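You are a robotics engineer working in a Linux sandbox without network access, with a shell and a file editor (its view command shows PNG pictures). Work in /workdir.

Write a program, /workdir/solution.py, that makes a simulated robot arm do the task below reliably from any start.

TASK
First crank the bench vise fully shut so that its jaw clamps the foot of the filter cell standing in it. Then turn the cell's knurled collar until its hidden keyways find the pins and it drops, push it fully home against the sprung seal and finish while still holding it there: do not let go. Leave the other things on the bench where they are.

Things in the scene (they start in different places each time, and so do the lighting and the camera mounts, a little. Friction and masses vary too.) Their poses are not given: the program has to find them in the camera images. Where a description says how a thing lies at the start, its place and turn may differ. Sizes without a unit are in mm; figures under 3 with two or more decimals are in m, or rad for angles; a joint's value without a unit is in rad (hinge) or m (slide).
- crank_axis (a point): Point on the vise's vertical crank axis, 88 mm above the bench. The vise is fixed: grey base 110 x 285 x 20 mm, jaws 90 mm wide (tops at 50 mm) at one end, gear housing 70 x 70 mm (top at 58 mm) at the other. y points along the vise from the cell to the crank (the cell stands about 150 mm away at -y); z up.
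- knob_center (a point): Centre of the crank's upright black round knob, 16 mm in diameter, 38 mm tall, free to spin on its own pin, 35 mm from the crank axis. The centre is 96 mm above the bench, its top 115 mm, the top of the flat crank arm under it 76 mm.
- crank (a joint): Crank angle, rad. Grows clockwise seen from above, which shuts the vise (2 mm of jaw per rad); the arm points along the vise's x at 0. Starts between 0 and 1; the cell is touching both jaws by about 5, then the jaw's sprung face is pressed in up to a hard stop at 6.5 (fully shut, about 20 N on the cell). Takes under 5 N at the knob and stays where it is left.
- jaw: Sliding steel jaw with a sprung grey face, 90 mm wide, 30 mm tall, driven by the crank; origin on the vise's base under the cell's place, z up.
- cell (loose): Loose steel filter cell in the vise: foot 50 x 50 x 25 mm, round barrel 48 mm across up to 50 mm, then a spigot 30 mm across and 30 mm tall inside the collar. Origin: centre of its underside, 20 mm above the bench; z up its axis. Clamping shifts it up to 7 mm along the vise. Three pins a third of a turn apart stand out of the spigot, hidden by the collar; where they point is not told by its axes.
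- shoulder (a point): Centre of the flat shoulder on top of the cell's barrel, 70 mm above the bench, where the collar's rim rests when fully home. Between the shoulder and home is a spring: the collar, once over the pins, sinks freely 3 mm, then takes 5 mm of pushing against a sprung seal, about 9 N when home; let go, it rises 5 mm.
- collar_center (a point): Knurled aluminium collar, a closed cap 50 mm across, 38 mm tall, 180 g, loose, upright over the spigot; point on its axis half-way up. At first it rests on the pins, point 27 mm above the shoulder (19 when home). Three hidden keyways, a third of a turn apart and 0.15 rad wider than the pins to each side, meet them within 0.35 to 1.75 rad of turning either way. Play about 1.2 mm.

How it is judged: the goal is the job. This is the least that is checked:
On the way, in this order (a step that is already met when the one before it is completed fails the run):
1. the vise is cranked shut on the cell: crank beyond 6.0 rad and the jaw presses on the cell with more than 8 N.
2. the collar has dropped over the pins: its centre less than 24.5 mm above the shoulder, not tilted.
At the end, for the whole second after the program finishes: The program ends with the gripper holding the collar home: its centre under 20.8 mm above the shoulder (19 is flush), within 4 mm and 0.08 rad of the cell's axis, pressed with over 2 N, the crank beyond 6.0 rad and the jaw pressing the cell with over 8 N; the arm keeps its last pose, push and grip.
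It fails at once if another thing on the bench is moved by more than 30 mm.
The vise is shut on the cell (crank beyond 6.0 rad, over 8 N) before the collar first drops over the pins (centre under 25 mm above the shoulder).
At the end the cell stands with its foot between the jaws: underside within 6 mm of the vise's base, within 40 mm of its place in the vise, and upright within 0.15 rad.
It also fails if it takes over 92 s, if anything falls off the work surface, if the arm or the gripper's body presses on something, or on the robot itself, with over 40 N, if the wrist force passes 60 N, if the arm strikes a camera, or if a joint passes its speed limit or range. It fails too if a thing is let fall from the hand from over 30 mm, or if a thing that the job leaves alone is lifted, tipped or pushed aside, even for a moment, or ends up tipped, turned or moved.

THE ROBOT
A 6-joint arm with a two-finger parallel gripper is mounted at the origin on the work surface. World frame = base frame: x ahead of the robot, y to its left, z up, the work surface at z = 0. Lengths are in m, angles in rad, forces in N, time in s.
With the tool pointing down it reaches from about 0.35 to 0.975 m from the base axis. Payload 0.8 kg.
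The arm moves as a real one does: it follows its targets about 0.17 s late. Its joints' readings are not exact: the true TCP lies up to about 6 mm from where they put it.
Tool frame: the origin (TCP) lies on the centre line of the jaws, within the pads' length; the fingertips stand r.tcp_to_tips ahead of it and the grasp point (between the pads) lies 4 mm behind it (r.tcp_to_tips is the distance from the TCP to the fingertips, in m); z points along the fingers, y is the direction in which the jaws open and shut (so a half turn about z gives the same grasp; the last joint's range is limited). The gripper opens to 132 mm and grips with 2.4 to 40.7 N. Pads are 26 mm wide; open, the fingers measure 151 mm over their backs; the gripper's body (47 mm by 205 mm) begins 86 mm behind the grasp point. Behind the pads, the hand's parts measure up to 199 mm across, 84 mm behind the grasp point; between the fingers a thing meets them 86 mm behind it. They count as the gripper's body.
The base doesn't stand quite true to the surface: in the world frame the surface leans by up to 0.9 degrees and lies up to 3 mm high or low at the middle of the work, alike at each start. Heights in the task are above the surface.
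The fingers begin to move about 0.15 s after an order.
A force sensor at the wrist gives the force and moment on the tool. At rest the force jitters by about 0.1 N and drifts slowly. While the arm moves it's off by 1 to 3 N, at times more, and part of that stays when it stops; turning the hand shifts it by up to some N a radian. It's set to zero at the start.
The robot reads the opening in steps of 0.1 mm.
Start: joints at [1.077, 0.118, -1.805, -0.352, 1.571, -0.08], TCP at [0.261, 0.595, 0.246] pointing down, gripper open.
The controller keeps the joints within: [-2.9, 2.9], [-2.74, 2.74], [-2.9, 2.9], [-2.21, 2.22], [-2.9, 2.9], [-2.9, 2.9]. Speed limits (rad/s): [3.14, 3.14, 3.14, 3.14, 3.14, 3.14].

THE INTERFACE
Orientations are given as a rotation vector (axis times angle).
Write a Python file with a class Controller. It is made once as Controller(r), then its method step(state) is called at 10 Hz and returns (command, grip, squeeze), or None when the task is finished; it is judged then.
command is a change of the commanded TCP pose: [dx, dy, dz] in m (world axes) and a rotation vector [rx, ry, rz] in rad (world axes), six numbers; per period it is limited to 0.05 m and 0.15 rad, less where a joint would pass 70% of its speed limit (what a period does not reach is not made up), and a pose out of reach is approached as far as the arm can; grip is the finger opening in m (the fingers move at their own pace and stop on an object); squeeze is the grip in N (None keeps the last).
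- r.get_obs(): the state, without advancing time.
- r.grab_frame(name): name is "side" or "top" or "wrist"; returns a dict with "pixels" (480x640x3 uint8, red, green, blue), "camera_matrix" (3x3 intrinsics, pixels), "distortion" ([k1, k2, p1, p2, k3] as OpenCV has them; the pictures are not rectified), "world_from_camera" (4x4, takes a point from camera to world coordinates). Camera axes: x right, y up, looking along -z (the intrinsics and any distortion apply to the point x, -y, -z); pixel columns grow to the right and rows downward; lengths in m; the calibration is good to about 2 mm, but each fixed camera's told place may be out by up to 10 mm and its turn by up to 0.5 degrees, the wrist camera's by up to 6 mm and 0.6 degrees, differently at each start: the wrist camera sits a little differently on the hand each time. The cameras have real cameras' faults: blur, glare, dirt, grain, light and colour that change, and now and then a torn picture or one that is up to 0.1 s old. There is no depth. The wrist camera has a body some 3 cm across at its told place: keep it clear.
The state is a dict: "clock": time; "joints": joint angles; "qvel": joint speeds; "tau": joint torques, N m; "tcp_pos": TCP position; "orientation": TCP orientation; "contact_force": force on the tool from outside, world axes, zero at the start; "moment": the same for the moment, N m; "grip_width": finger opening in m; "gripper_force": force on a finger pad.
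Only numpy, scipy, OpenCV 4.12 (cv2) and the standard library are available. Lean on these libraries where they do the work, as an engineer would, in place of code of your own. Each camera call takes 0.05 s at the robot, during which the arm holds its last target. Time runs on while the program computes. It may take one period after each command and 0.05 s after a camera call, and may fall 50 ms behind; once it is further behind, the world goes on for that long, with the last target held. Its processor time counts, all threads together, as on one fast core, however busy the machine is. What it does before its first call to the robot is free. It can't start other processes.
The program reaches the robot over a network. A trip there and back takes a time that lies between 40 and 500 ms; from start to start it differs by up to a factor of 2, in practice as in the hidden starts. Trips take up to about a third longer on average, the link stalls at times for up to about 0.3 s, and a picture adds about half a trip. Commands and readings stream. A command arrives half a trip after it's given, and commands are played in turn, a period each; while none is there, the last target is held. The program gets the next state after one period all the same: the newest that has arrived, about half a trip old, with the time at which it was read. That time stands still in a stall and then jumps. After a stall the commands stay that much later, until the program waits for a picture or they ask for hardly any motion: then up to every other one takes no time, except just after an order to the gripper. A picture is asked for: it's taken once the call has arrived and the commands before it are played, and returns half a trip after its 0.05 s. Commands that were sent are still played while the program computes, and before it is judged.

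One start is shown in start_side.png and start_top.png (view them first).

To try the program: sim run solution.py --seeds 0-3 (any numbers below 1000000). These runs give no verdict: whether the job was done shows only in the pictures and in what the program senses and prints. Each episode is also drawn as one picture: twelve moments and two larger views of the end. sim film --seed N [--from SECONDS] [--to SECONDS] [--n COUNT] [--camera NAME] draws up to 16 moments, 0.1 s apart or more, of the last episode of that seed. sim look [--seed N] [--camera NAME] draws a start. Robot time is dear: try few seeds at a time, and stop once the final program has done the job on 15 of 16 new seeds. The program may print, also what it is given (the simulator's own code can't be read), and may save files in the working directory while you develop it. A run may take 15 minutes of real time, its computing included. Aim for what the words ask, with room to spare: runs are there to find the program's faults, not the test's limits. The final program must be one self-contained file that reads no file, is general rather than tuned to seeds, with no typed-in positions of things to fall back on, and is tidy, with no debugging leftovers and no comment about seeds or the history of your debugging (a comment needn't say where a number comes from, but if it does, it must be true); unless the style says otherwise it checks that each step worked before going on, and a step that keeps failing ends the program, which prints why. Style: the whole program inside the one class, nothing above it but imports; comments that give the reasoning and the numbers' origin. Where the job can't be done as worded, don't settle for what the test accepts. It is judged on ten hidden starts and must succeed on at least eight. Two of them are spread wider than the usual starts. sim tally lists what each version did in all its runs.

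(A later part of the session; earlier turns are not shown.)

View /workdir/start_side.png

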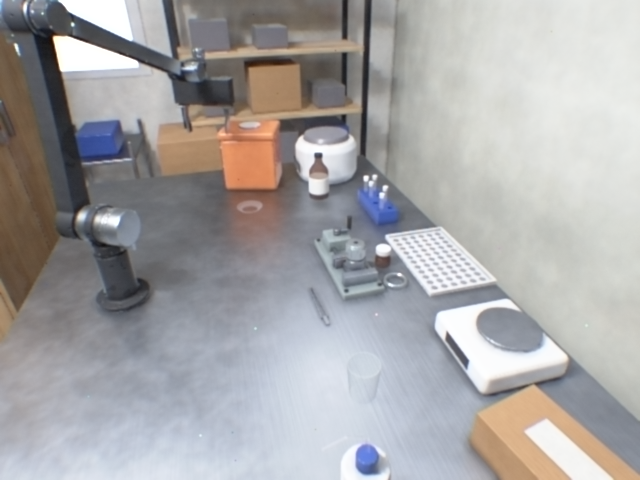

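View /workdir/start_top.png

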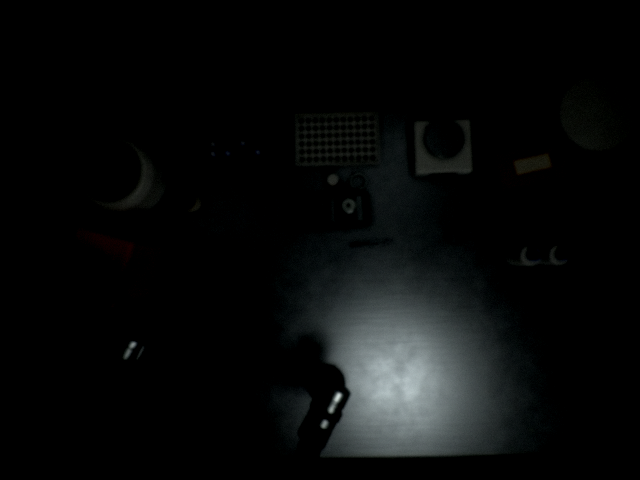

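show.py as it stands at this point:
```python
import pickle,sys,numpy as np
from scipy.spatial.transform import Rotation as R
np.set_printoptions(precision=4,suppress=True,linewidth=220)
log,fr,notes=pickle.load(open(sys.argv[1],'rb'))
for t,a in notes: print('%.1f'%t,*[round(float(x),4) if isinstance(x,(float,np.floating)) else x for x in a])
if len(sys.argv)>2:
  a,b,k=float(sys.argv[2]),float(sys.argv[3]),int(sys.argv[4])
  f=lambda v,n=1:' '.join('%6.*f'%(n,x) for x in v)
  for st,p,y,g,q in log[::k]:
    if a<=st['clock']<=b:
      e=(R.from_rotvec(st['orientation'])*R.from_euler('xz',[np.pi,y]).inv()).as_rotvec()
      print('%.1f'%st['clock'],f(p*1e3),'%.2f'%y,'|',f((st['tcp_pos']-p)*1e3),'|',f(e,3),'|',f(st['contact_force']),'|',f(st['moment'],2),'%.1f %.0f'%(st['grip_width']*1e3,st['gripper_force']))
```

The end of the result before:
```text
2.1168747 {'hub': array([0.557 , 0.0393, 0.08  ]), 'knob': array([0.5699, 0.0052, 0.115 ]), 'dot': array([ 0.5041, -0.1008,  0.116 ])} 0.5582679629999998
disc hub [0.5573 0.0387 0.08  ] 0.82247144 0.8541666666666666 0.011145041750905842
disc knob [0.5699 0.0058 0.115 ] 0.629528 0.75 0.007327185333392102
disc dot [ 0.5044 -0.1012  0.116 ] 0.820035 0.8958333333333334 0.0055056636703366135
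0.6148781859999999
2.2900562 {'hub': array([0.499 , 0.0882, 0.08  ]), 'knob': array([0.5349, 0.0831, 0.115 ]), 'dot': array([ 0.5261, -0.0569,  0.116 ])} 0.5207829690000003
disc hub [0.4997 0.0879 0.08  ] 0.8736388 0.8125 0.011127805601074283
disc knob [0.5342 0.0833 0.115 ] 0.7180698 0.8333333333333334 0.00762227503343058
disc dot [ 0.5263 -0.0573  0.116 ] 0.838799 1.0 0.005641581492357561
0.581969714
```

```bash
cd /workdir; cat solution.py harness.txt > dev.py; sim run dev.py --seeds 2; python3 show.py $(ls d/run_* | tail -1) 14 92 2
```

```text
seed 2: ran (49.73 s, 0.41 s of it while the program computed)
  peaks (forces smoothed over 0.04 s; joint_speed as a share of its limit): {'wrist_N': 21.82, 'joint_speed': 0.45}
  printed:
    /workdir/d/run_1799215349512.pkl
seed 2 drawn, picture: /workdir/pics/film_4_2.png
1 run
2.8 search 2.1675 {'hub': array([0.571 , 0.1126, 0.08  ]), 'knob': array([0.5979, 0.0885, 0.115 ]), 'dot': array([ 0.5572, -0.0375,  0.116 ])}
5.4 disc hub [0.5727 0.1095 0.08  ] 0.687 0.8958 0.0111
5.4 disc knob [0.5986 0.0873 0.115 ] 0.7867 0.9583 0.0073
5.4 disc dot [ 0.559  -0.0398  0.116 ] 0.7957 0.9792 0.0058
5.4 adjust [-0.     -0.0005  0.0016  0.0002  0.0012  0.0003] {'hub': array([0.5719, 0.1105, 0.076 ]), 'knob': array([0.5985, 0.0878, 0.111 ]), 'dot': array([ 0.5579, -0.0424,  0.112 ])} 0.66
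7.5 disc hub [0.5698 0.1146 0.076 ] 0.7582 0.8333 0.0113
7.5 disc knob [0.5961 0.0923 0.111 ] 0.6609 0.8333 0.0076
7.5 disc dot [ 0.5555 -0.0374  0.112 ] 0.8048 1.0 0.0059
7.5 adjust [0.0004 0.0039 0.0027 0.0007 0.0032 0.0008] {'hub': array([0.5743, 0.1143, 0.0764]), 'knob': array([0.6008, 0.0917, 0.1115]), 'dot': array([ 0.5606, -0.0373,  0.1138])} 0.9807
9.6 disc hub [0.5743 0.1141 0.0764] 0.8453 0.8542 0.0113
9.6 disc knob [0.5984 0.0796 0.1115] 0.5377 0.5833 0.0074
9.6 disc dot [ 0.5607 -0.0373  0.1138] 0.8312 1.0 0.0058
9.6 adjust [-0.0001  0.0019  0.0023  0.0056  0.0018 -0.0002] {'hub': array([0.5739, 0.1142, 0.0763]), 'knob': array([0.6   , 0.091 , 0.1109]), 'dot': array([ 0.5606, -0.0362,  0.117 ])} 28.7925
9.6 crank 0.6396 -0.0886
13.5 gripped 0.0157 [0.0004 0.0007 0.0005]
25.9 end 6.8396
31.2 disc knob [0.6065 0.1037 0.1113] 0.6443 0.8542 0.0076
31.2 disc dot [ 0.5603 -0.0386  0.117 ] 0.8193 1.0 0.0058
31.2 crank after 6.507 [-0.0003 -0.0024  0.    ]
36.1 gripped 0.0501 [ 0.0004 -0.0002  0.0005]
38.5 turn
41.2 push
45.3 hold
14.1  590.5   83.4   94.9 -0.09 |    6.6    4.9    0.4 |  0.002 -0.003  0.002 |    3.0   -0.2    1.3 |   0.01  -0.62  -0.01 15.7 15
14.3  587.3   81.9   94.9 -0.09 |    5.6    3.1    0.4 |  0.002 -0.001  0.000 |    2.6    0.2    1.1 |   0.01  -0.55  -0.03 15.7 15
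14.5  584.0   80.7   94.9 -0.09 |    5.5    2.3    0.4 |  0.001  0.000 -0.000 |    2.0   -0.5    0.9 |  -0.01  -0.54  -0.00 15.7 15
14.7  580.6   79.9   94.9 -0.09 |    5.2    1.5    0.3 |  0.000  0.001 -0.000 |    2.0   -0.4    1.7 |  -0.01  -0.52  -0.01 15.7 15
14.9  577.2   79.4   94.9 -0.09 |    5.4    0.9    0.3 | -0.000  0.001 -0.000 |    1.6   -0.5    1.1 |  -0.02  -0.52  -0.01 15.7 15
15.1  573.7   79.2   94.9 -0.09 |    5.5    0.3    0.3 | -0.001  0.001 -0.000 |    1.9   -0.4    1.6 |  -0.02  -0.50   0.01 15.7 15
15.3  570.2   79.4   94.9 -0.09 |    5.5   -0.3    0.2 | -0.001  0.001 -0.000 |    1.7   -0.2    1.4 |  -0.02  -0.50  -0.00 15.7 15
15.5  566.7   80.0   94.9 -0.09 |    5.5   -0.9    0.2 | -0.001  0.001  0.000 |    1.8   -0.5    0.6 |  -0.00  -0.50  -0.01 15.7 15
15.7  563.4   80.9   94.9 -0.09 |    5.5   -1.5    0.1 |  0.001  0.001 -0.000 |    2.3   -0.2    0.8 |   0.00  -0.51  -0.00 15.7 15
15.9  560.1   82.1   94.9 -0.09 |    5.6   -2.2    0.1 |  0.004  0.001 -0.002 |    2.2    0.5    0.2 |  -0.01  -0.53   0.01 15.7 15
16.1  556.9   83.6   94.9 -0.09 |    5.1   -2.7    0.1 |  0.002  0.001 -0.002 |    1.9   -0.2   -0.3 |  -0.02  -0.56  -0.02 15.7 15
16.3  554.0   85.5   94.9 -0.09 |    4.8   -3.2    0.1 | -0.001  0.001 -0.001 |    2.7   -0.5   -0.2 |  -0.02  -0.58   0.00 15.7 15
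16.5  551.2   87.6   94.9 -0.09 |    4.6   -3.8    0.0 | -0.003  0.001 -0.000 |    2.7   -1.0   -1.0 |  -0.01  -0.62  -0.01 15.7 15
16.7  548.7   90.0   94.9 -0.09 |    4.1   -4.3    0.0 | -0.004  0.001 -0.000 |    2.4   -0.9   -1.3 |   0.01  -0.65  -0.01 15.7 15
16.8  546.4   92.7   94.9 -0.09 |    5.6   -6.3    0.0 | -0.004  0.001 -0.000 |    2.6   -0.9   -1.6 |   0.01  -0.65   0.00 15.7 15
17.1  544.4   95.5   94.9 -0.09 |    4.1   -6.1   -0.0 | -0.004  0.001 -0.000 |    2.7   -0.6   -2.5 |  -0.06  -0.68  -0.01 15.7 15
17.3  542.6   98.6   94.9 -0.09 |    3.8   -6.9   -0.0 | -0.004  0.001 -0.001 |    3.0   -0.8   -2.4 |  -0.11  -0.68  -0.00 15.7 15
17.5  541.2  101.8   94.9 -0.09 |    3.1   -7.2   -0.1 | -0.004  0.001 -0.001 |    3.0   -1.3   -2.7 |  -0.19  -0.66  -0.01 15.7 15
17.7  540.2  105.1   94.9 -0.09 |    2.6   -7.9   -0.1 | -0.004  0.001 -0.001 |    2.5   -2.2   -3.0 |  -0.29  -0.62  -0.01 15.7 15
17.9  539.4  108.5   94.9 -0.09 |    1.7   -8.0   -0.1 | -0.005  0.001 -0.001 |    1.7   -2.7   -2.6 |  -0.38  -0.48  -0.01 15.7 15
18.1  539.0  112.0   94.9 -0.09 |    0.9   -8.1   -0.1 | -0.005  0.002 -0.001 |    0.9   -2.7   -2.1 |  -0.49  -0.30  -0.00 15.7 15
18.3  539.0  115.5   94.9 -0.09 |    0.1   -7.9   -0.2 | -0.004  0.002 -0.000 |    0.1   -3.3   -1.6 |  -0.56  -0.09  -0.01 15.7 15
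18.5  539.3  119.0   94.9 -0.09 |   -0.8   -7.6   -0.2 | -0.002  0.001 -0.000 |    1.6   -2.5   -4.1 |  -0.54  -0.40  -0.00 15.7 15
18.7  539.9  122.4   94.9 -0.09 |   -1.6   -8.2   -0.1 | -0.004 -0.000 -0.001 |    6.0   -3.0   -7.4 |  -0.55  -1.24  -0.01 15.7 15
18.9  540.9  125.8   94.9 -0.09 |   -2.7  -10.0   -0.0 | -0.008 -0.002 -0.002 |    9.3   -3.5  -11.1 |  -0.56  -1.93   0.01 15.7 15
19.0  542.2  129.0   94.9 -0.09 |   -4.0  -12.9   -0.0 | -0.009 -0.002 -0.003 |    9.3   -3.5  -10.6 |  -0.59  -1.91   0.00 15.7 15
19.3  543.9  132.1   94.9 -0.09 |   -4.9  -11.0   -0.2 | -0.011 -0.002 -0.004 |    5.6   -4.7   -6.5 |  -0.72  -1.21   0.01 15.7 15
19.5  545.8  135.0   94.9 -0.09 |   -5.9  -10.5   -0.2 | -0.011 -0.002 -0.003 |    3.8   -4.8   -4.9 |  -0.75  -0.83  -0.01 15.7 15
19.7  548.0  137.7   94.9 -0.09 |   -6.8   -9.8   -0.2 | -0.010 -0.002 -0.003 |    2.0   -4.8   -3.4 |  -0.78  -0.53  -0.01 15.7 15
19.9  550.5  140.2   94.9 -0.09 |   -7.2   -8.3   -0.2 | -0.008  0.000 -0.002 |    0.2   -4.6   -2.7 |  -0.76  -0.19  -0.01 15.7 15
20.1  553.2  142.4   94.9 -0.09 |   -6.4   -5.7   -0.2 | -0.005  0.001  0.000 |   -0.9   -4.2   -1.8 |  -0.73   0.07  -0.01 15.7 15
20.3  556.1  144.3   94.9 -0.09 |   -6.2   -4.5   -0.2 | -0.004  0.001  0.001 |   -1.2   -4.3   -1.4 |  -0.70   0.16  -0.02 15.7 15
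20.5  559.2  146.0   94.9 -0.09 |   -6.3   -3.7   -0.2 | -0.003  0.001  0.001 |   -2.2   -3.7   -2.0 |  -0.68   0.23  -0.02 15.7 15
20.7  562.5  147.3   94.9 -0.09 |   -6.4   -3.0   -0.1 | -0.002  0.001  0.000 |   -2.0   -3.5   -1.7 |  -0.67   0.28   0.00 15.7 15
20.9  565.8  148.3   94.9 -0.09 |   -6.7   -2.4   -0.1 | -0.002  0.001  0.000 |   -2.4   -3.7   -1.4 |  -0.69   0.34  -0.01 15.7 15
21.1  569.3  148.9   94.9 -0.09 |   -6.9   -1.8   -0.0 | -0.001  0.001  0.000 |   -2.6   -3.7   -1.7 |  -0.67   0.38  -0.01 15.7 15
21.3  572.8  149.2   94.9 -0.09 |   -7.0   -1.1   -0.0 | -0.001  0.001  0.000 |   -2.8   -3.3   -1.6 |  -0.70   0.43  -0.01 15.7 15
21.5  576.3  149.1   94.9 -0.09 |   -7.0   -0.5    0.0 | -0.001  0.001  0.000 |   -2.9   -3.6   -2.0 |  -0.71   0.49  -0.01 15.7 15
21.7  579.7  148.7   94.9 -0.09 |   -7.0    0.2    0.0 | -0.002  0.001 -0.000 |   -3.5   -4.1   -1.4 |  -0.74   0.54  -0.02 15.7 15
21.9  583.1  148.0   94.9 -0.09 |   -6.8    0.9    0.0 | -0.005  0.001  0.001 |   -3.5   -4.9   -1.6 |  -0.83   0.62  -0.01 15.7 15
22.1  586.5  146.9   94.9 -0.09 |   -6.9    1.7    0.0 | -0.008  0.000  0.002 |   -4.2   -5.5   -0.5 |  -0.93   0.72  -0.02 15.7 15
22.3  589.7  145.5   94.9 -0.09 |   -7.0    2.5    0.0 | -0.009  0.001  0.003 |   -4.7   -5.6   -0.1 |  -0.99   0.84  -0.01 15.7 15
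22.5  592.7  143.8   94.9 -0.09 |   -6.9    3.2    0.0 | -0.009  0.001  0.003 |   -5.4   -5.5   -0.0 |  -0.99   0.95  -0.03 15.7 15
22.7  595.6  141.7   94.9 -0.09 |   -6.8    4.0    0.1 | -0.009  0.001  0.003 |   -6.3   -5.4    0.8 |  -1.00   1.09  -0.02 15.7 15
22.9  598.2  139.4   94.9 -0.09 |   -6.6    4.8    0.1 | -0.008  0.002  0.003 |   -7.0   -5.7    1.2 |  -1.01   1.25  -0.02 15.7 15
23.1  600.6  136.9   94.9 -0.09 |   -6.3    5.6    0.1 | -0.007  0.002  0.003 |   -8.1   -5.6    2.4 |  -1.00   1.43  -0.02 15.7 15
23.3  602.7  134.1   94.9 -0.09 |   -6.1    6.6    0.1 | -0.006  0.003  0.004 |   -8.6   -5.1    2.7 |  -0.98   1.58  -0.03 15.7 15
23.5  604.6  131.1   94.9 -0.09 |   -5.8    7.6    0.1 | -0.005  0.004  0.004 |   -9.3   -5.0    3.3 |  -0.95   1.75  -0.01 15.7 15
23.7  606.1  128.0   94.9 -0.09 |   -5.6    8.9    0.1 | -0.003  0.004  0.005 |  -10.0   -4.6    4.0 |  -0.90   1.89  -0.02 15.7 15
23.9  607.3  124.7   94.9 -0.09 |   -5.3   10.2    0.1 |  0.000  0.005  0.006 |  -10.9   -4.6    4.2 |  -0.85   2.00  -0.01 15.7 15
24.1  608.2  121.3   94.9 -0.09 |   -4.8   11.7    0.1 |  0.004  0.005  0.006 |  -10.6   -3.5    4.8 |  -0.76   2.07   0.00 15.7 15
24.3  608.8  117.9   94.9 -0.09 |   -4.4   13.5    0.1 |  0.008  0.006  0.007 |  -10.9   -2.9    4.5 |  -0.67   2.06   0.01 15.7 15
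24.5  608.9  114.4   94.9 -0.09 |   -3.8   15.4    0.2 |  0.012  0.006  0.009 |  -10.4   -2.5    3.8 |  -0.55   1.93   0.01 15.7 15
24.7  608.8  110.9   94.9 -0.09 |   -3.6   18.8    0.2 |  0.011  0.006  0.015 |  -10.0   -2.6    3.4 |  -0.59   1.89   0.01 15.7 15
24.9  608.3  107.4   94.9 -0.09 |   -3.1   22.2    0.2 |  0.013  0.006  0.019 |  -10.4   -1.6    3.7 |  -0.54   1.95   0.03 15.7 15
25.1  607.4  104.0   94.9 -0.09 |   -1.7   24.5    0.2 |  0.017  0.006  0.020 |   -9.6   -1.2    2.9 |  -0.40   1.77   0.02 15.7 15
25.3  606.3  100.7   94.9 -0.09 |    0.3   25.5    0.3 |  0.024  0.006  0.021 |   -8.2   -0.3    1.0 |  -0.23   1.46   0.02 15.7 15
25.5  604.7   97.6   94.9 -0.09 |    2.2   27.3    0.4 |  0.030  0.006  0.022 |   -7.7    0.4    1.3 |  -0.20   1.38   0.03 15.7 15
25.7  602.9   94.6   94.9 -0.09 |    4.3   29.0    0.5 |  0.037  0.006  0.022 |   -5.7    1.3   -0.5 |  -0.10   0.96   0.03 15.8 15
25.9  601.9   93.2   94.9 -0.09 |    5.8   25.4    1.0 |  0.038 -0.002  0.012 |    5.3    4.6   -9.2 |   0.57  -1.14  -0.04 15.7 15
26.1  601.9   93.2   94.9 -0.09 |    5.4   13.3    1.0 |  0.021 -0.005  0.003 |    5.7    2.4   -9.1 |   0.21  -1.31  -0.04 15.7 15
26.3  601.9   93.2   94.9 -0.09 |    4.5   10.0    0.9 |  0.019 -0.004  0.000 |    5.3    1.8   -8.4 |   0.16  -1.17  -0.03 15.7 15
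26.4  601.9   93.2   94.9 -0.09 |    4.5   10.0    0.9 |  0.019 -0.004  0.000 |    5.5    1.8   -8.8 |   0.17  -1.22  -0.03 15.7 15
26.7  601.9   93.2   94.9 -0.09 |    4.5   10.0    0.9 |  0.020 -0.004  0.000 |    5.6    1.9   -8.7 |   0.17  -1.22  -0.04 15.7 15
26.9  601.9   93.2   94.9 -0.09 |    4.5   10.0    0.9 |  0.020 -0.004  0.000 |    5.5    1.9   -8.7 |   0.18  -1.22  -0.04 15.7 15
27.1  601.9   93.2   94.9 -0.09 |    4.5   10.0    0.9 |  0.020 -0.004  0.000 |    5.6    1.9   -8.7 |   0.20  -1.21  -0.04 15.7 15
27.3  601.9   93.2   94.9 -0.09 |    4.5   10.0    0.9 |  0.020 -0.004  0.000 |    5.5    1.8   -8.7 |   0.18  -1.22  -0.03 15.7 15
27.5  603.5   96.7   95.2 -0.09 |    2.9    6.5    0.6 |  0.020 -0.004  0.000 |    5.5    1.7   -8.8 |   0.19  -1.22  -0.05 15.7 15
27.7  606.0  102.1   95.7 -0.09 |    0.5    1.0    0.1 |  0.020 -0.004  0.000 |    5.5    1.9   -8.7 |   0.20  -1.21  -0.04 15.7 15
27.9  606.4  103.1   95.8 -0.09 |   -0.0    0.1    0.0 |  0.016 -0.005 -0.003 |    5.9    1.3   -9.2 |   0.10  -1.29  -0.04 15.7 15
28.1  606.4  103.1   95.8 -0.09 |   -0.1    0.2    0.1 |  0.005 -0.005 -0.006 |    7.0    0.3  -10.7 |   0.07  -1.52  -0.02 15.7 15
28.3  606.4  103.1   95.8 -0.09 |   -0.1    0.1    0.1 |  0.010 -0.003 -0.010 |    6.5    0.6  -10.6 |   0.08  -1.42  -0.01 15.7 15
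28.5  606.4  103.1   95.8 -0.09 |   -0.1    0.1    0.1 |  0.010 -0.003 -0.010 |    6.7    0.7  -10.8 |   0.05  -1.43  -0.02 15.7 15
28.7  606.4  103.1   95.8 -0.09 |   -0.2    0.4    0.2 |  0.011 -0.002 -0.010 |    1.2   -0.4   -1.4 |  -0.01  -0.08  -0.01 16.5 0
28.9  606.4  103.1   95.8 -0.09 |    2.1   -1.8    3.2 |  0.002 -0.007 -0.008 |   -1.5   -0.3   -0.7 |  -0.04   0.05  -0.01 46.4 0
29.1  606.4  103.1   95.8 -0.09 |    2.2   -3.4    3.1 | -0.002 -0.005 -0.007 |   -0.7   -0.9   -0.9 |  -0.05   0.05  -0.01 50.0 0
29.3  606.4  103.1  102.0 -0.09 |    1.6   -0.9   -4.3 |  0.002 -0.003 -0.003 |   -0.3   -0.7   -1.0 |  -0.03   0.02  -0.02 50.0 0
29.5  606.4  103.1  134.7 -0.09 |    1.2    0.7  -37.5 |  0.003 -0.001 -0.000 |   -0.3   -0.5   -0.3 |  -0.04   0.03  -0.01 50.0 0
29.7  606.4  103.1  155.8 -0.09 |   -2.5   -0.2  -55.3 | -0.002  0.013  0.000 |   -1.1   -0.1   -1.3 |  -0.04   0.03  -0.01 50.0 0
29.9  582.1   81.5  167.8 -0.09 |   25.5   21.4  -34.0 | -0.003  0.002  0.000 |   -1.7   -2.8   -1.6 |  -0.04   0.02  -0.01 50.0 0
30.1  544.6   48.1  186.4 -0.09 |   60.5   54.5  -33.4 | -0.002  0.001  0.003 |   -0.9   -1.1   -0.7 |  -0.03   0.02  -0.01 50.0 0
30.3  537.4   41.7  190.0 -0.09 |   44.5   48.0  -14.3 |  0.012 -0.008  0.017 |   -0.7    0.2   -0.1 |   0.06   0.01  -0.01 85.8 0
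30.5  537.4   41.7  190.0 -0.09 |   16.7    9.3    2.4 | -0.008 -0.013  0.002 |   -1.5   -1.8   -0.7 |  -0.14   0.04  -0.01 124.8 0
30.6  537.4   41.7  190.0 -0.09 |    8.3    8.1    5.3 |  0.011 -0.012  0.005 |   -1.5   -0.1    0.0 |   0.07   0.05  -0.00 131.3 0
30.9  537.4   41.7  190.0 -0.09 |    1.2    2.3    1.2 |  0.003 -0.001  0.003 |   -0.8   -1.0   -0.2 |  -0.04   0.03  -0.01 132.0 0
31.1  537.4   41.7  190.0 -0.09 |    0.6   -0.4    0.6 | -0.003 -0.000  0.000 |   -0.7   -0.8   -0.5 |  -0.04   0.02  -0.01 132.0 0
31.5  538.8   36.6  187.3 -0.02 |   -1.1    4.5    3.2 | -0.001  0.000 -0.071 |   -0.7   -0.7   -0.5 |  -0.04   0.02   0.00 132.0 0
31.7  542.6   23.6  180.3 0.16 |   -4.8   16.4   10.0 |  0.001  0.001 -0.221 |   -0.9   -0.8   -0.4 |  -0.03   0.03  -0.01 120.7 0
31.9  547.5    6.2  171.0 0.40 |   -6.9   27.4   17.6 |  0.008 -0.004 -0.337 |   -0.5   -0.0   -0.7 |  -0.04   0.02  -0.02 83.9 0
32.1  552.7  -12.1  161.2 0.65 |   -7.7   31.9   19.1 |  0.008 -0.004 -0.372 |   -1.3   -0.9   -0.7 |  -0.03   0.02  -0.00 80.1 0
32.3  557.2  -27.7  152.8 0.86 |   -7.4   30.1   18.1 |  0.006 -0.004 -0.351 |    0.5   -0.5   -0.1 |  -0.05   0.02  -0.01 80.0 0
32.5  559.9  -37.2  147.7 0.99 |   -6.5   22.7   13.6 |  0.000 -0.002 -0.258 |   -0.1   -0.5   -0.5 |  -0.04   0.03   0.00 80.0 0
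32.7  560.3  -38.6  147.0 1.01 |   -4.6    6.5    5.2 | -0.001  0.001 -0.095 |   -0.7   -0.7   -0.8 |  -0.04   0.01  -0.01 80.0 0
32.9  560.3  -38.6  147.0 1.01 |   -3.4    1.4    1.0 |  0.006  0.002 -0.012 |   -1.2   -0.6   -1.3 |  -0.04   0.01   0.00 80.0 0
33.1  560.3  -38.6  147.0 1.01 |   -3.2   -0.1   -1.6 |  0.002  0.005  0.000 |   -0.7   -0.1   -1.1 |  -0.03   0.02   0.00 80.0 0
33.3  560.3  -38.6  147.0 1.01 |   -0.8   -0.0   -0.4 |  0.003  0.001  0.000 |   -0.2   -0.4   -0.7 |  -0.04   0.02  -0.01 80.0 0
33.5  560.3  -38.6  145.4 1.01 |   -0.2   -0.6    1.6 |  0.001  0.001 -0.000 |   -0.2   -0.4   -0.3 |  -0.04   0.02  -0.01 80.0 0
33.7  560.3  -38.6  134.6 1.01 |    0.3   -0.8   12.7 | -0.000 -0.000 -0.001 |   -0.6   -0.5   -0.4 |  -0.03   0.02  -0.01 80.0 0
33.9  560.3  -38.6  119.0 1.01 |    2.6   -0.5   26.1 | -0.001 -0.005 -0.000 |   -1.1   -0.7   -0.1 |  -0.04   0.03  -0.00 80.0 0
34.1  560.3  -38.6  105.1 1.01 |    4.3   -0.5   29.8 | -0.002 -0.008  0.000 |    0.3    0.2    1.0 |  -0.04   0.01  -0.00 80.0 0
34.3  560.3  -38.6   99.0 1.01 |    1.6   -0.1   17.1 | -0.001 -0.002  0.000 |    0.4   -0.5    0.4 |  -0.05   0.02   0.00 80.0 0
34.5  560.3  -38.6   99.0 1.01 |    0.5    0.1    6.1 | -0.000  0.000  0.000 |   -0.1   -0.5   -0.8 |  -0.04   0.03   0.00 80.0 0
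34.7  560.3  -38.6   99.0 1.01 |    0.6    0.1    1.1 | -0.000 -0.000  0.000 |   -0.3   -0.4   -0.7 |  -0.04   0.02  -0.01 80.0 0
34.9  560.3  -38.6   99.0 1.01 |    0.5    0.1    0.7 | -0.000 -0.000  0.000 |   -0.5   -0.5   -0.4 |  -0.04   0.03  -0.00 80.0 0
35.1  560.3  -38.6   99.0 1.01 |    0.4    0.1    0.6 | -0.000 -0.000  0.000 |   -0.3   -0.5   -0.4 |  -0.05   0.03  -0.00 80.0 0
35.3  560.3  -38.6   99.0 1.01 |    0.4    0.1    0.5 | -0.000 -0.000  0.000 |   -0.4   -0.4   -0.5 |  -0.03   0.02   0.00 59.4 0
35.5  560.3  -38.6   99.0 1.01 |    0.4   -0.2    0.5 | -0.001  0.000 -0.000 |   -0.4   -0.4   -0.4 |  -0.03   0.06   0.00 50.1 15
35.7  560.3  -38.6   99.0 1.01 |    0.4   -0.2    0.5 | -0.001 -0.000 -0.000 |   -0.4   -0.6   -0.3 |  -0.05   0.04  -0.00 50.1 15
35.9  560.3  -38.6   99.0 1.01 |    0.4   -0.2    0.5 | -0.002 -0.000 -0.000 |   -0.3   -0.5   -0.3 |  -0.04   0.05   0.00 50.1 15
36.1  560.3  -38.6   98.7 1.01 |    0.4   -0.2    0.8 | -0.002 -0.000 -0.000 |   -0.4   -0.4   -0.3 |  -0.04   0.05   0.01 50.1 15
36.3  560.3  -38.6   98.1 1.01 |    0.4   -0.2    1.4 | -0.002 -0.000 -0.000 |   -0.4   -0.6   -0.3 |  -0.04   0.06  -0.01 50.1 15
36.5  560.3  -38.6   97.5 1.01 |    0.7   -0.2    2.0 | -0.001 -0.001 -0.001 |   -0.8   -0.6    0.3 |  -0.03   0.13   0.00 50.1 15
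36.7  560.3  -38.6   96.9 1.01 |    1.2   -0.2    2.5 | -0.001 -0.002 -0.000 |   -1.2   -0.5    1.4 |  -0.02   0.18  -0.01 50.1 15
36.9  560.3  -38.6   96.3 1.01 |    1.5   -0.1    3.0 | -0.001 -0.004 -0.000 |   -1.5   -0.4    3.3 |  -0.01   0.30   0.00 50.1 15
37.1  560.3  -38.6   96.3 1.01 |    1.9   -0.1    2.9 | -0.001 -0.005 -0.000 |   -1.6   -0.4    5.3 |  -0.01   0.39  -0.01 50.1 15
37.3  560.3  -38.6   96.3 1.01 |    2.2   -0.1    2.9 | -0.001 -0.006 -0.000 |   -2.0   -0.3    6.1 |   0.01   0.45  -0.01 50.1 15
37.5  560.3  -38.6   96.3 1.01 |    2.3   -0.1    2.8 | -0.001 -0.006 -0.000 |   -2.0   -0.3    6.1 |   0.01   0.46  -0.01 50.1 15
37.6  560.3  -38.6   96.3 1.01 |    2.3   -0.1    2.8 | -0.001 -0.006 -0.000 |   -2.0   -0.3    6.1 |   0.01   0.45  -0.00 50.1 15
37.9  560.3  -38.6   96.3 1.01 |    2.3   -0.1    2.8 | -0.001 -0.006 -0.000 |   -2.0   -0.2    6.3 |   0.01   0.45  -0.01 50.1 15
38.1  560.3  -38.6   96.3 1.01 |    2.3   -0.1    2.8 | -0.001 -0.006 -0.000 |   -2.1   -0.2    6.1 |   0.01   0.45  -0.01 50.1 15
38.3  560.3  -38.6   96.3 1.01 |    2.3   -0.1    2.8 | -0.001 -0.006 -0.000 |   -2.1   -0.2    6.1 |   0.02   0.47  -0.01 50.1 15
38.5  560.3  -38.6   96.3 0.98 |    2.3   -0.1    2.8 | -0.001 -0.006  0.030 |   -2.1   -0.4    6.2 |   0.00   0.46   0.00 50.1 15
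38.7  560.3  -38.6   96.3 0.92 |    2.3   -0.1    2.8 | -0.001 -0.006  0.090 |   -2.2   -0.2    6.2 |   0.03   0.45  -0.01 50.1 15
38.9  560.3  -38.6   96.3 0.86 |    2.3   -0.6    2.9 | -0.003 -0.006  0.116 |   -1.7   -0.8    5.2 |  -0.05   0.31   0.03 50.1 15
39.1  560.3  -38.6   96.3 0.80 |    2.3   -1.0    2.9 | -0.004 -0.006  0.120 |   -1.4   -0.7    5.2 |  -0.06   0.35   0.02 50.1 15
39.3  560.3  -38.6   96.3 0.74 |    2.2   -1.1    2.9 | -0.004 -0.006  0.120 |   -1.9   -0.9    5.6 |  -0.06   0.40   0.04 50.1 15
39.5  560.3  -38.6   96.3 0.68 |    2.2   -1.1    2.9 | -0.004 -0.006  0.122 |   -2.0   -0.9    6.4 |  -0.06   0.43   0.03 50.1 15
39.7  560.3  -38.6   96.3 0.62 |    2.3   -1.1    2.9 | -0.004 -0.006  0.120 |   -1.7   -0.9    5.8 |  -0.05   0.38   0.03 50.1 15
39.9  560.3  -38.6   96.3 0.56 |    2.3   -1.0    2.9 | -0.003 -0.006  0.120 |   -1.7   -0.9    5.7 |  -0.06   0.34   0.03 50.1 15
40.1  560.3  -38.6   96.3 0.50 |    2.3   -0.9    2.9 | -0.003 -0.006  0.117 |   -2.0   -0.9    5.8 |  -0.06   0.31   0.04 50.1 15
40.3  560.3  -38.6   96.3 0.44 |    2.4   -0.9    2.9 | -0.003 -0.006  0.117 |   -1.4   -0.5    4.8 |  -0.07   0.25   0.02 50.1 15
40.5  560.3  -38.6   96.3 0.38 |    2.4   -0.9    2.9 | -0.003 -0.006  0.119 |   -1.1   -0.9    4.4 |  -0.08   0.13   0.01 50.1 15
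40.7  560.3  -38.6   96.3 0.32 |    2.4   -1.0    2.6 | -0.004 -0.006  0.118 |   -0.6   -0.5    4.8 |  -0.10   0.14  -0.01 50.1 15
40.9  560.3  -38.6   96.3 0.26 |    2.1   -1.1    2.2 | -0.004 -0.005  0.109 |    1.0   -1.2    3.7 |  -0.17  -0.08  -0.02 50.1 15
41.1  560.3  -38.6   96.3 0.20 |    0.8   -0.2    0.3 |  0.000 -0.002  0.104 |    1.8   -1.3    0.7 |  -0.16  -0.51  -0.14 50.1 15
41.3  560.3  -38.6   96.3 0.20 |    0.5   -0.2   -0.0 |  0.000 -0.000  0.053 |    1.6   -1.7    1.2 |  -0.17  -0.46  -0.02 50.1 15
41.5  560.3  -38.6   96.3 0.20 |   -0.1   -0.0   -0.4 |  0.001  0.002  0.007 |    1.1   -1.3    1.3 |  -0.14  -0.29  -0.01 49.8 30
41.7  560.3  -38.6   96.3 0.20 |   -0.1   -0.0   -0.5 |  0.001  0.002  0.000 |    0.9   -1.2    1.4 |  -0.13  -0.27  -0.01 49.8 30
41.9  560.3  -38.6   96.3 0.20 |   -0.1   -0.0   -0.5 | -0.000  0.002 -0.000 |    0.9   -1.5    1.1 |  -0.17  -0.29  -0.01 49.8 30
42.1  560.3  -38.6   96.3 0.20 |   -0.1   -0.0   -0.5 | -0.001  0.002 -0.000 |    1.0   -1.6    1.2 |  -0.18  -0.30  -0.01 49.8 30
42.3  560.3  -38.6   96.3 0.20 |   -0.1   -0.0   -0.5 | -0.001  0.002 -0.000 |    1.1   -1.6    1.2 |  -0.19  -0.30  -0.00 49.8 30
42.5  560.3  -38.6   96.3 0.20 |   -0.1   -0.0   -0.5 | -0.001  0.002 -0.000 |    1.0   -1.5    1.2 |  -0.19  -0.30  -0.01 49.8 30
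42.7  560.3  -38.6   95.9 0.20 |   -0.1   -0.0   -0.1 | -0.001  0.002 -0.000 |    1.0   -1.7    1.1 |  -0.20  -0.29   0.00 49.8 30
42.9  560.3  -38.6   95.1 0.20 |   -0.1   -0.0    0.7 | -0.000  0.002 -0.000 |    1.1   -1.7    1.1 |  -0.21  -0.29  -0.02 49.8 30
43.1  560.3  -38.6   94.3 0.20 |   -0.1   -0.0    1.5 | -0.000  0.002 -0.000 |    1.0   -1.8    1.2 |  -0.23  -0.29  -0.01 49.8 30
43.3  560.3  -38.6   93.5 0.20 |   -0.1   -0.0    2.3 | -0.001  0.001 -0.000 |    0.1   -1.6    1.5 |  -0.22  -0.10  -0.00 49.8 30
43.5  560.3  -38.6   92.7 0.20 |   -0.1   -0.0    3.0 | -0.001  0.000  0.000 |   -1.1   -1.5    1.5 |  -0.18   0.13   0.00 49.8 30
43.7  560.3  -38.6   91.9 0.20 |    0.0   -0.0    3.2 | -0.001 -0.000  0.002 |   -3.0   -1.1    2.2 |  -0.14   0.45   0.01 49.8 30
43.8  560.3  -38.6   91.1 0.20 |    0.5    0.1    3.5 |  0.000 -0.001  0.002 |   -2.6   -0.9    2.6 |  -0.13   0.48  -0.01 49.8 30
44.1  560.3  -38.6   90.3 0.20 |    0.7    0.2    2.9 |  0.000 -0.001  0.001 |   -3.4   -1.2    4.3 |  -0.09   0.60  -0.00 49.8 30
44.3  560.3  -38.6   89.5 0.20 |    0.8    0.2    2.9 |  0.000 -0.001  0.001 |   -4.1   -1.0    5.2 |  -0.07   0.71  -0.00 49.8 30
44.5  560.3  -38.6   88.7 0.20 |    0.8    0.2    3.2 |  0.000 -0.001  0.001 |   -5.1   -1.0    6.6 |  -0.05   0.93  -0.01 49.8 30
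44.7  560.3  -38.6   87.9 0.20 |    1.5    0.2    3.9 |  0.001 -0.004  0.002 |   -5.2   -0.7    7.1 |  -0.02   0.93  -0.00 49.8 30
44.9  560.3  -38.6   87.1 0.20 |    2.1    0.3    4.7 |  0.001 -0.006  0.005 |   -6.1   -0.8    8.5 |   0.02   1.06  -0.00 49.8 30
45.1  560.3  -38.6   86.3 0.20 |    2.4    0.3    5.5 |  0.001 -0.007  0.004 |   -7.9   -0.5   11.0 |   0.10   1.47  -0.01 49.8 30
45.3  560.3  -38.6   85.9 0.20 |    2.6    0.2    5.9 |  0.001 -0.007  0.004 |  -10.4   -0.1   13.4 |   0.18   1.97  -0.01 49.8 30
45.5  560.3  -38.6   85.9 0.20 |    2.9    0.2    5.9 |  0.000 -0.009  0.003 |  -12.1   -0.2   16.0 |   0.26   2.33  -0.00 49.8 30
45.7  560.3  -38.6   85.9 0.20 |    3.2    0.2    5.9 |  0.000 -0.010  0.002 |  -12.9   -0.2   17.5 |   0.29   2.53  -0.00 49.8 30
45.9  560.3  -38.6   85.9 0.20 |    3.2    0.2    5.9 |  0.000 -0.010  0.002 |  -13.2   -0.4   17.7 |   0.30   2.58  -0.00 49.8 30
46.1  560.3  -38.6   85.9 0.20 |    3.2    0.2    5.9 |  0.000 -0.010  0.002 |  -13.3   -0.3   17.6 |   0.31   2.58  -0.00 49.8 30
46.3  560.3  -38.6   85.9 0.20 |    3.2    0.2    5.9 |  0.000 -0.010  0.002 |  -13.3   -0.2   17.6 |   0.30   2.58  -0.01 49.8 30
46.5  560.3  -38.6   85.9 0.20 |    3.2    0.2    5.9 |  0.000 -0.010  0.002 |  -13.2   -0.2   17.7 |   0.31   2.59  -0.01 49.8 30
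46.7  560.3  -38.6   85.9 0.20 |    3.2    0.2    5.9 |  0.000 -0.010  0.002 |  -13.1   -0.2   17.6 |   0.31   2.59  -0.00 49.8 30
46.9  560.3  -38.6   85.9 0.20 |    3.2    0.2    5.9 |  0.000 -0.010  0.002 |  -13.3   -0.2   17.7 |   0.31   2.58  -0.01 49.8 30
47.1  560.3  -38.6   85.9 0.20 |    3.2    0.2    5.9 |  0.000 -0.010  0.002 |  -13.3   -0.2   17.6 |   0.30   2.58  -0.01 49.8 30
47.3  560.3  -38.6   85.9 0.20 |    3.2    0.2    5.9 |  0.000 -0.010  0.002 |  -13.2   -0.2   17.5 |   0.30   2.58  -0.00 49.8 30
47.5  560.3  -38.6   85.9 0.20 |    3.2    0.2    5.9 |  0.000 -0.010  0.002 |  -13.3   -0.3   17.7 |   0.30   2.58   0.00 49.8 30
47.7  560.3  -38.6   85.9 0.20 |    3.2    0.2    5.9 |  0.000 -0.010  0.002 |  -13.3   -0.1   17.6 |   0.29   2.58   0.01 49.8 30
47.9  560.3  -38.6   85.9 0.20 |    3.2    0.2    5.9 |  0.000 -0.010  0.002 |  -13.3   -0.2   17.7 |   0.29   2.58  -0.00 49.8 30
48.1  560.3  -38.6   85.9 0.20 |    3.2    0.2    5.9 |  0.000 -0.010  0.002 |  -13.2   -0.3   17.7 |   0.30   2.58  -0.00 49.8 30
48.3  560.3  -38.6   85.9 0.20 |    3.2    0.2    5.9 |  0.000 -0.010  0.002 |  -13.2   -0.3   17.6 |   0.30   2.57  -0.01 49.8 30
```

View /workdir/pics/film_4_2.png

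```bash
cd /workdir; cat > fr.py <<'E'
import pickle,sys,cv2,numpy as np
log,fr,notes=pickle.load(open(sys.argv[1],'rb'))
ims=[f['pixels'][...,::-1] for f,t in fr]
while len(ims)%3: ims.append(ims[0]*0)
cv2.imwrite('m0.png',np.vstack([np.hstack(ims[i:i+3]) for i in range(0,len(ims),3)]))
E
python3 fr.py $(ls d/run_* | tail -1)
```

View /workdir/m0.png

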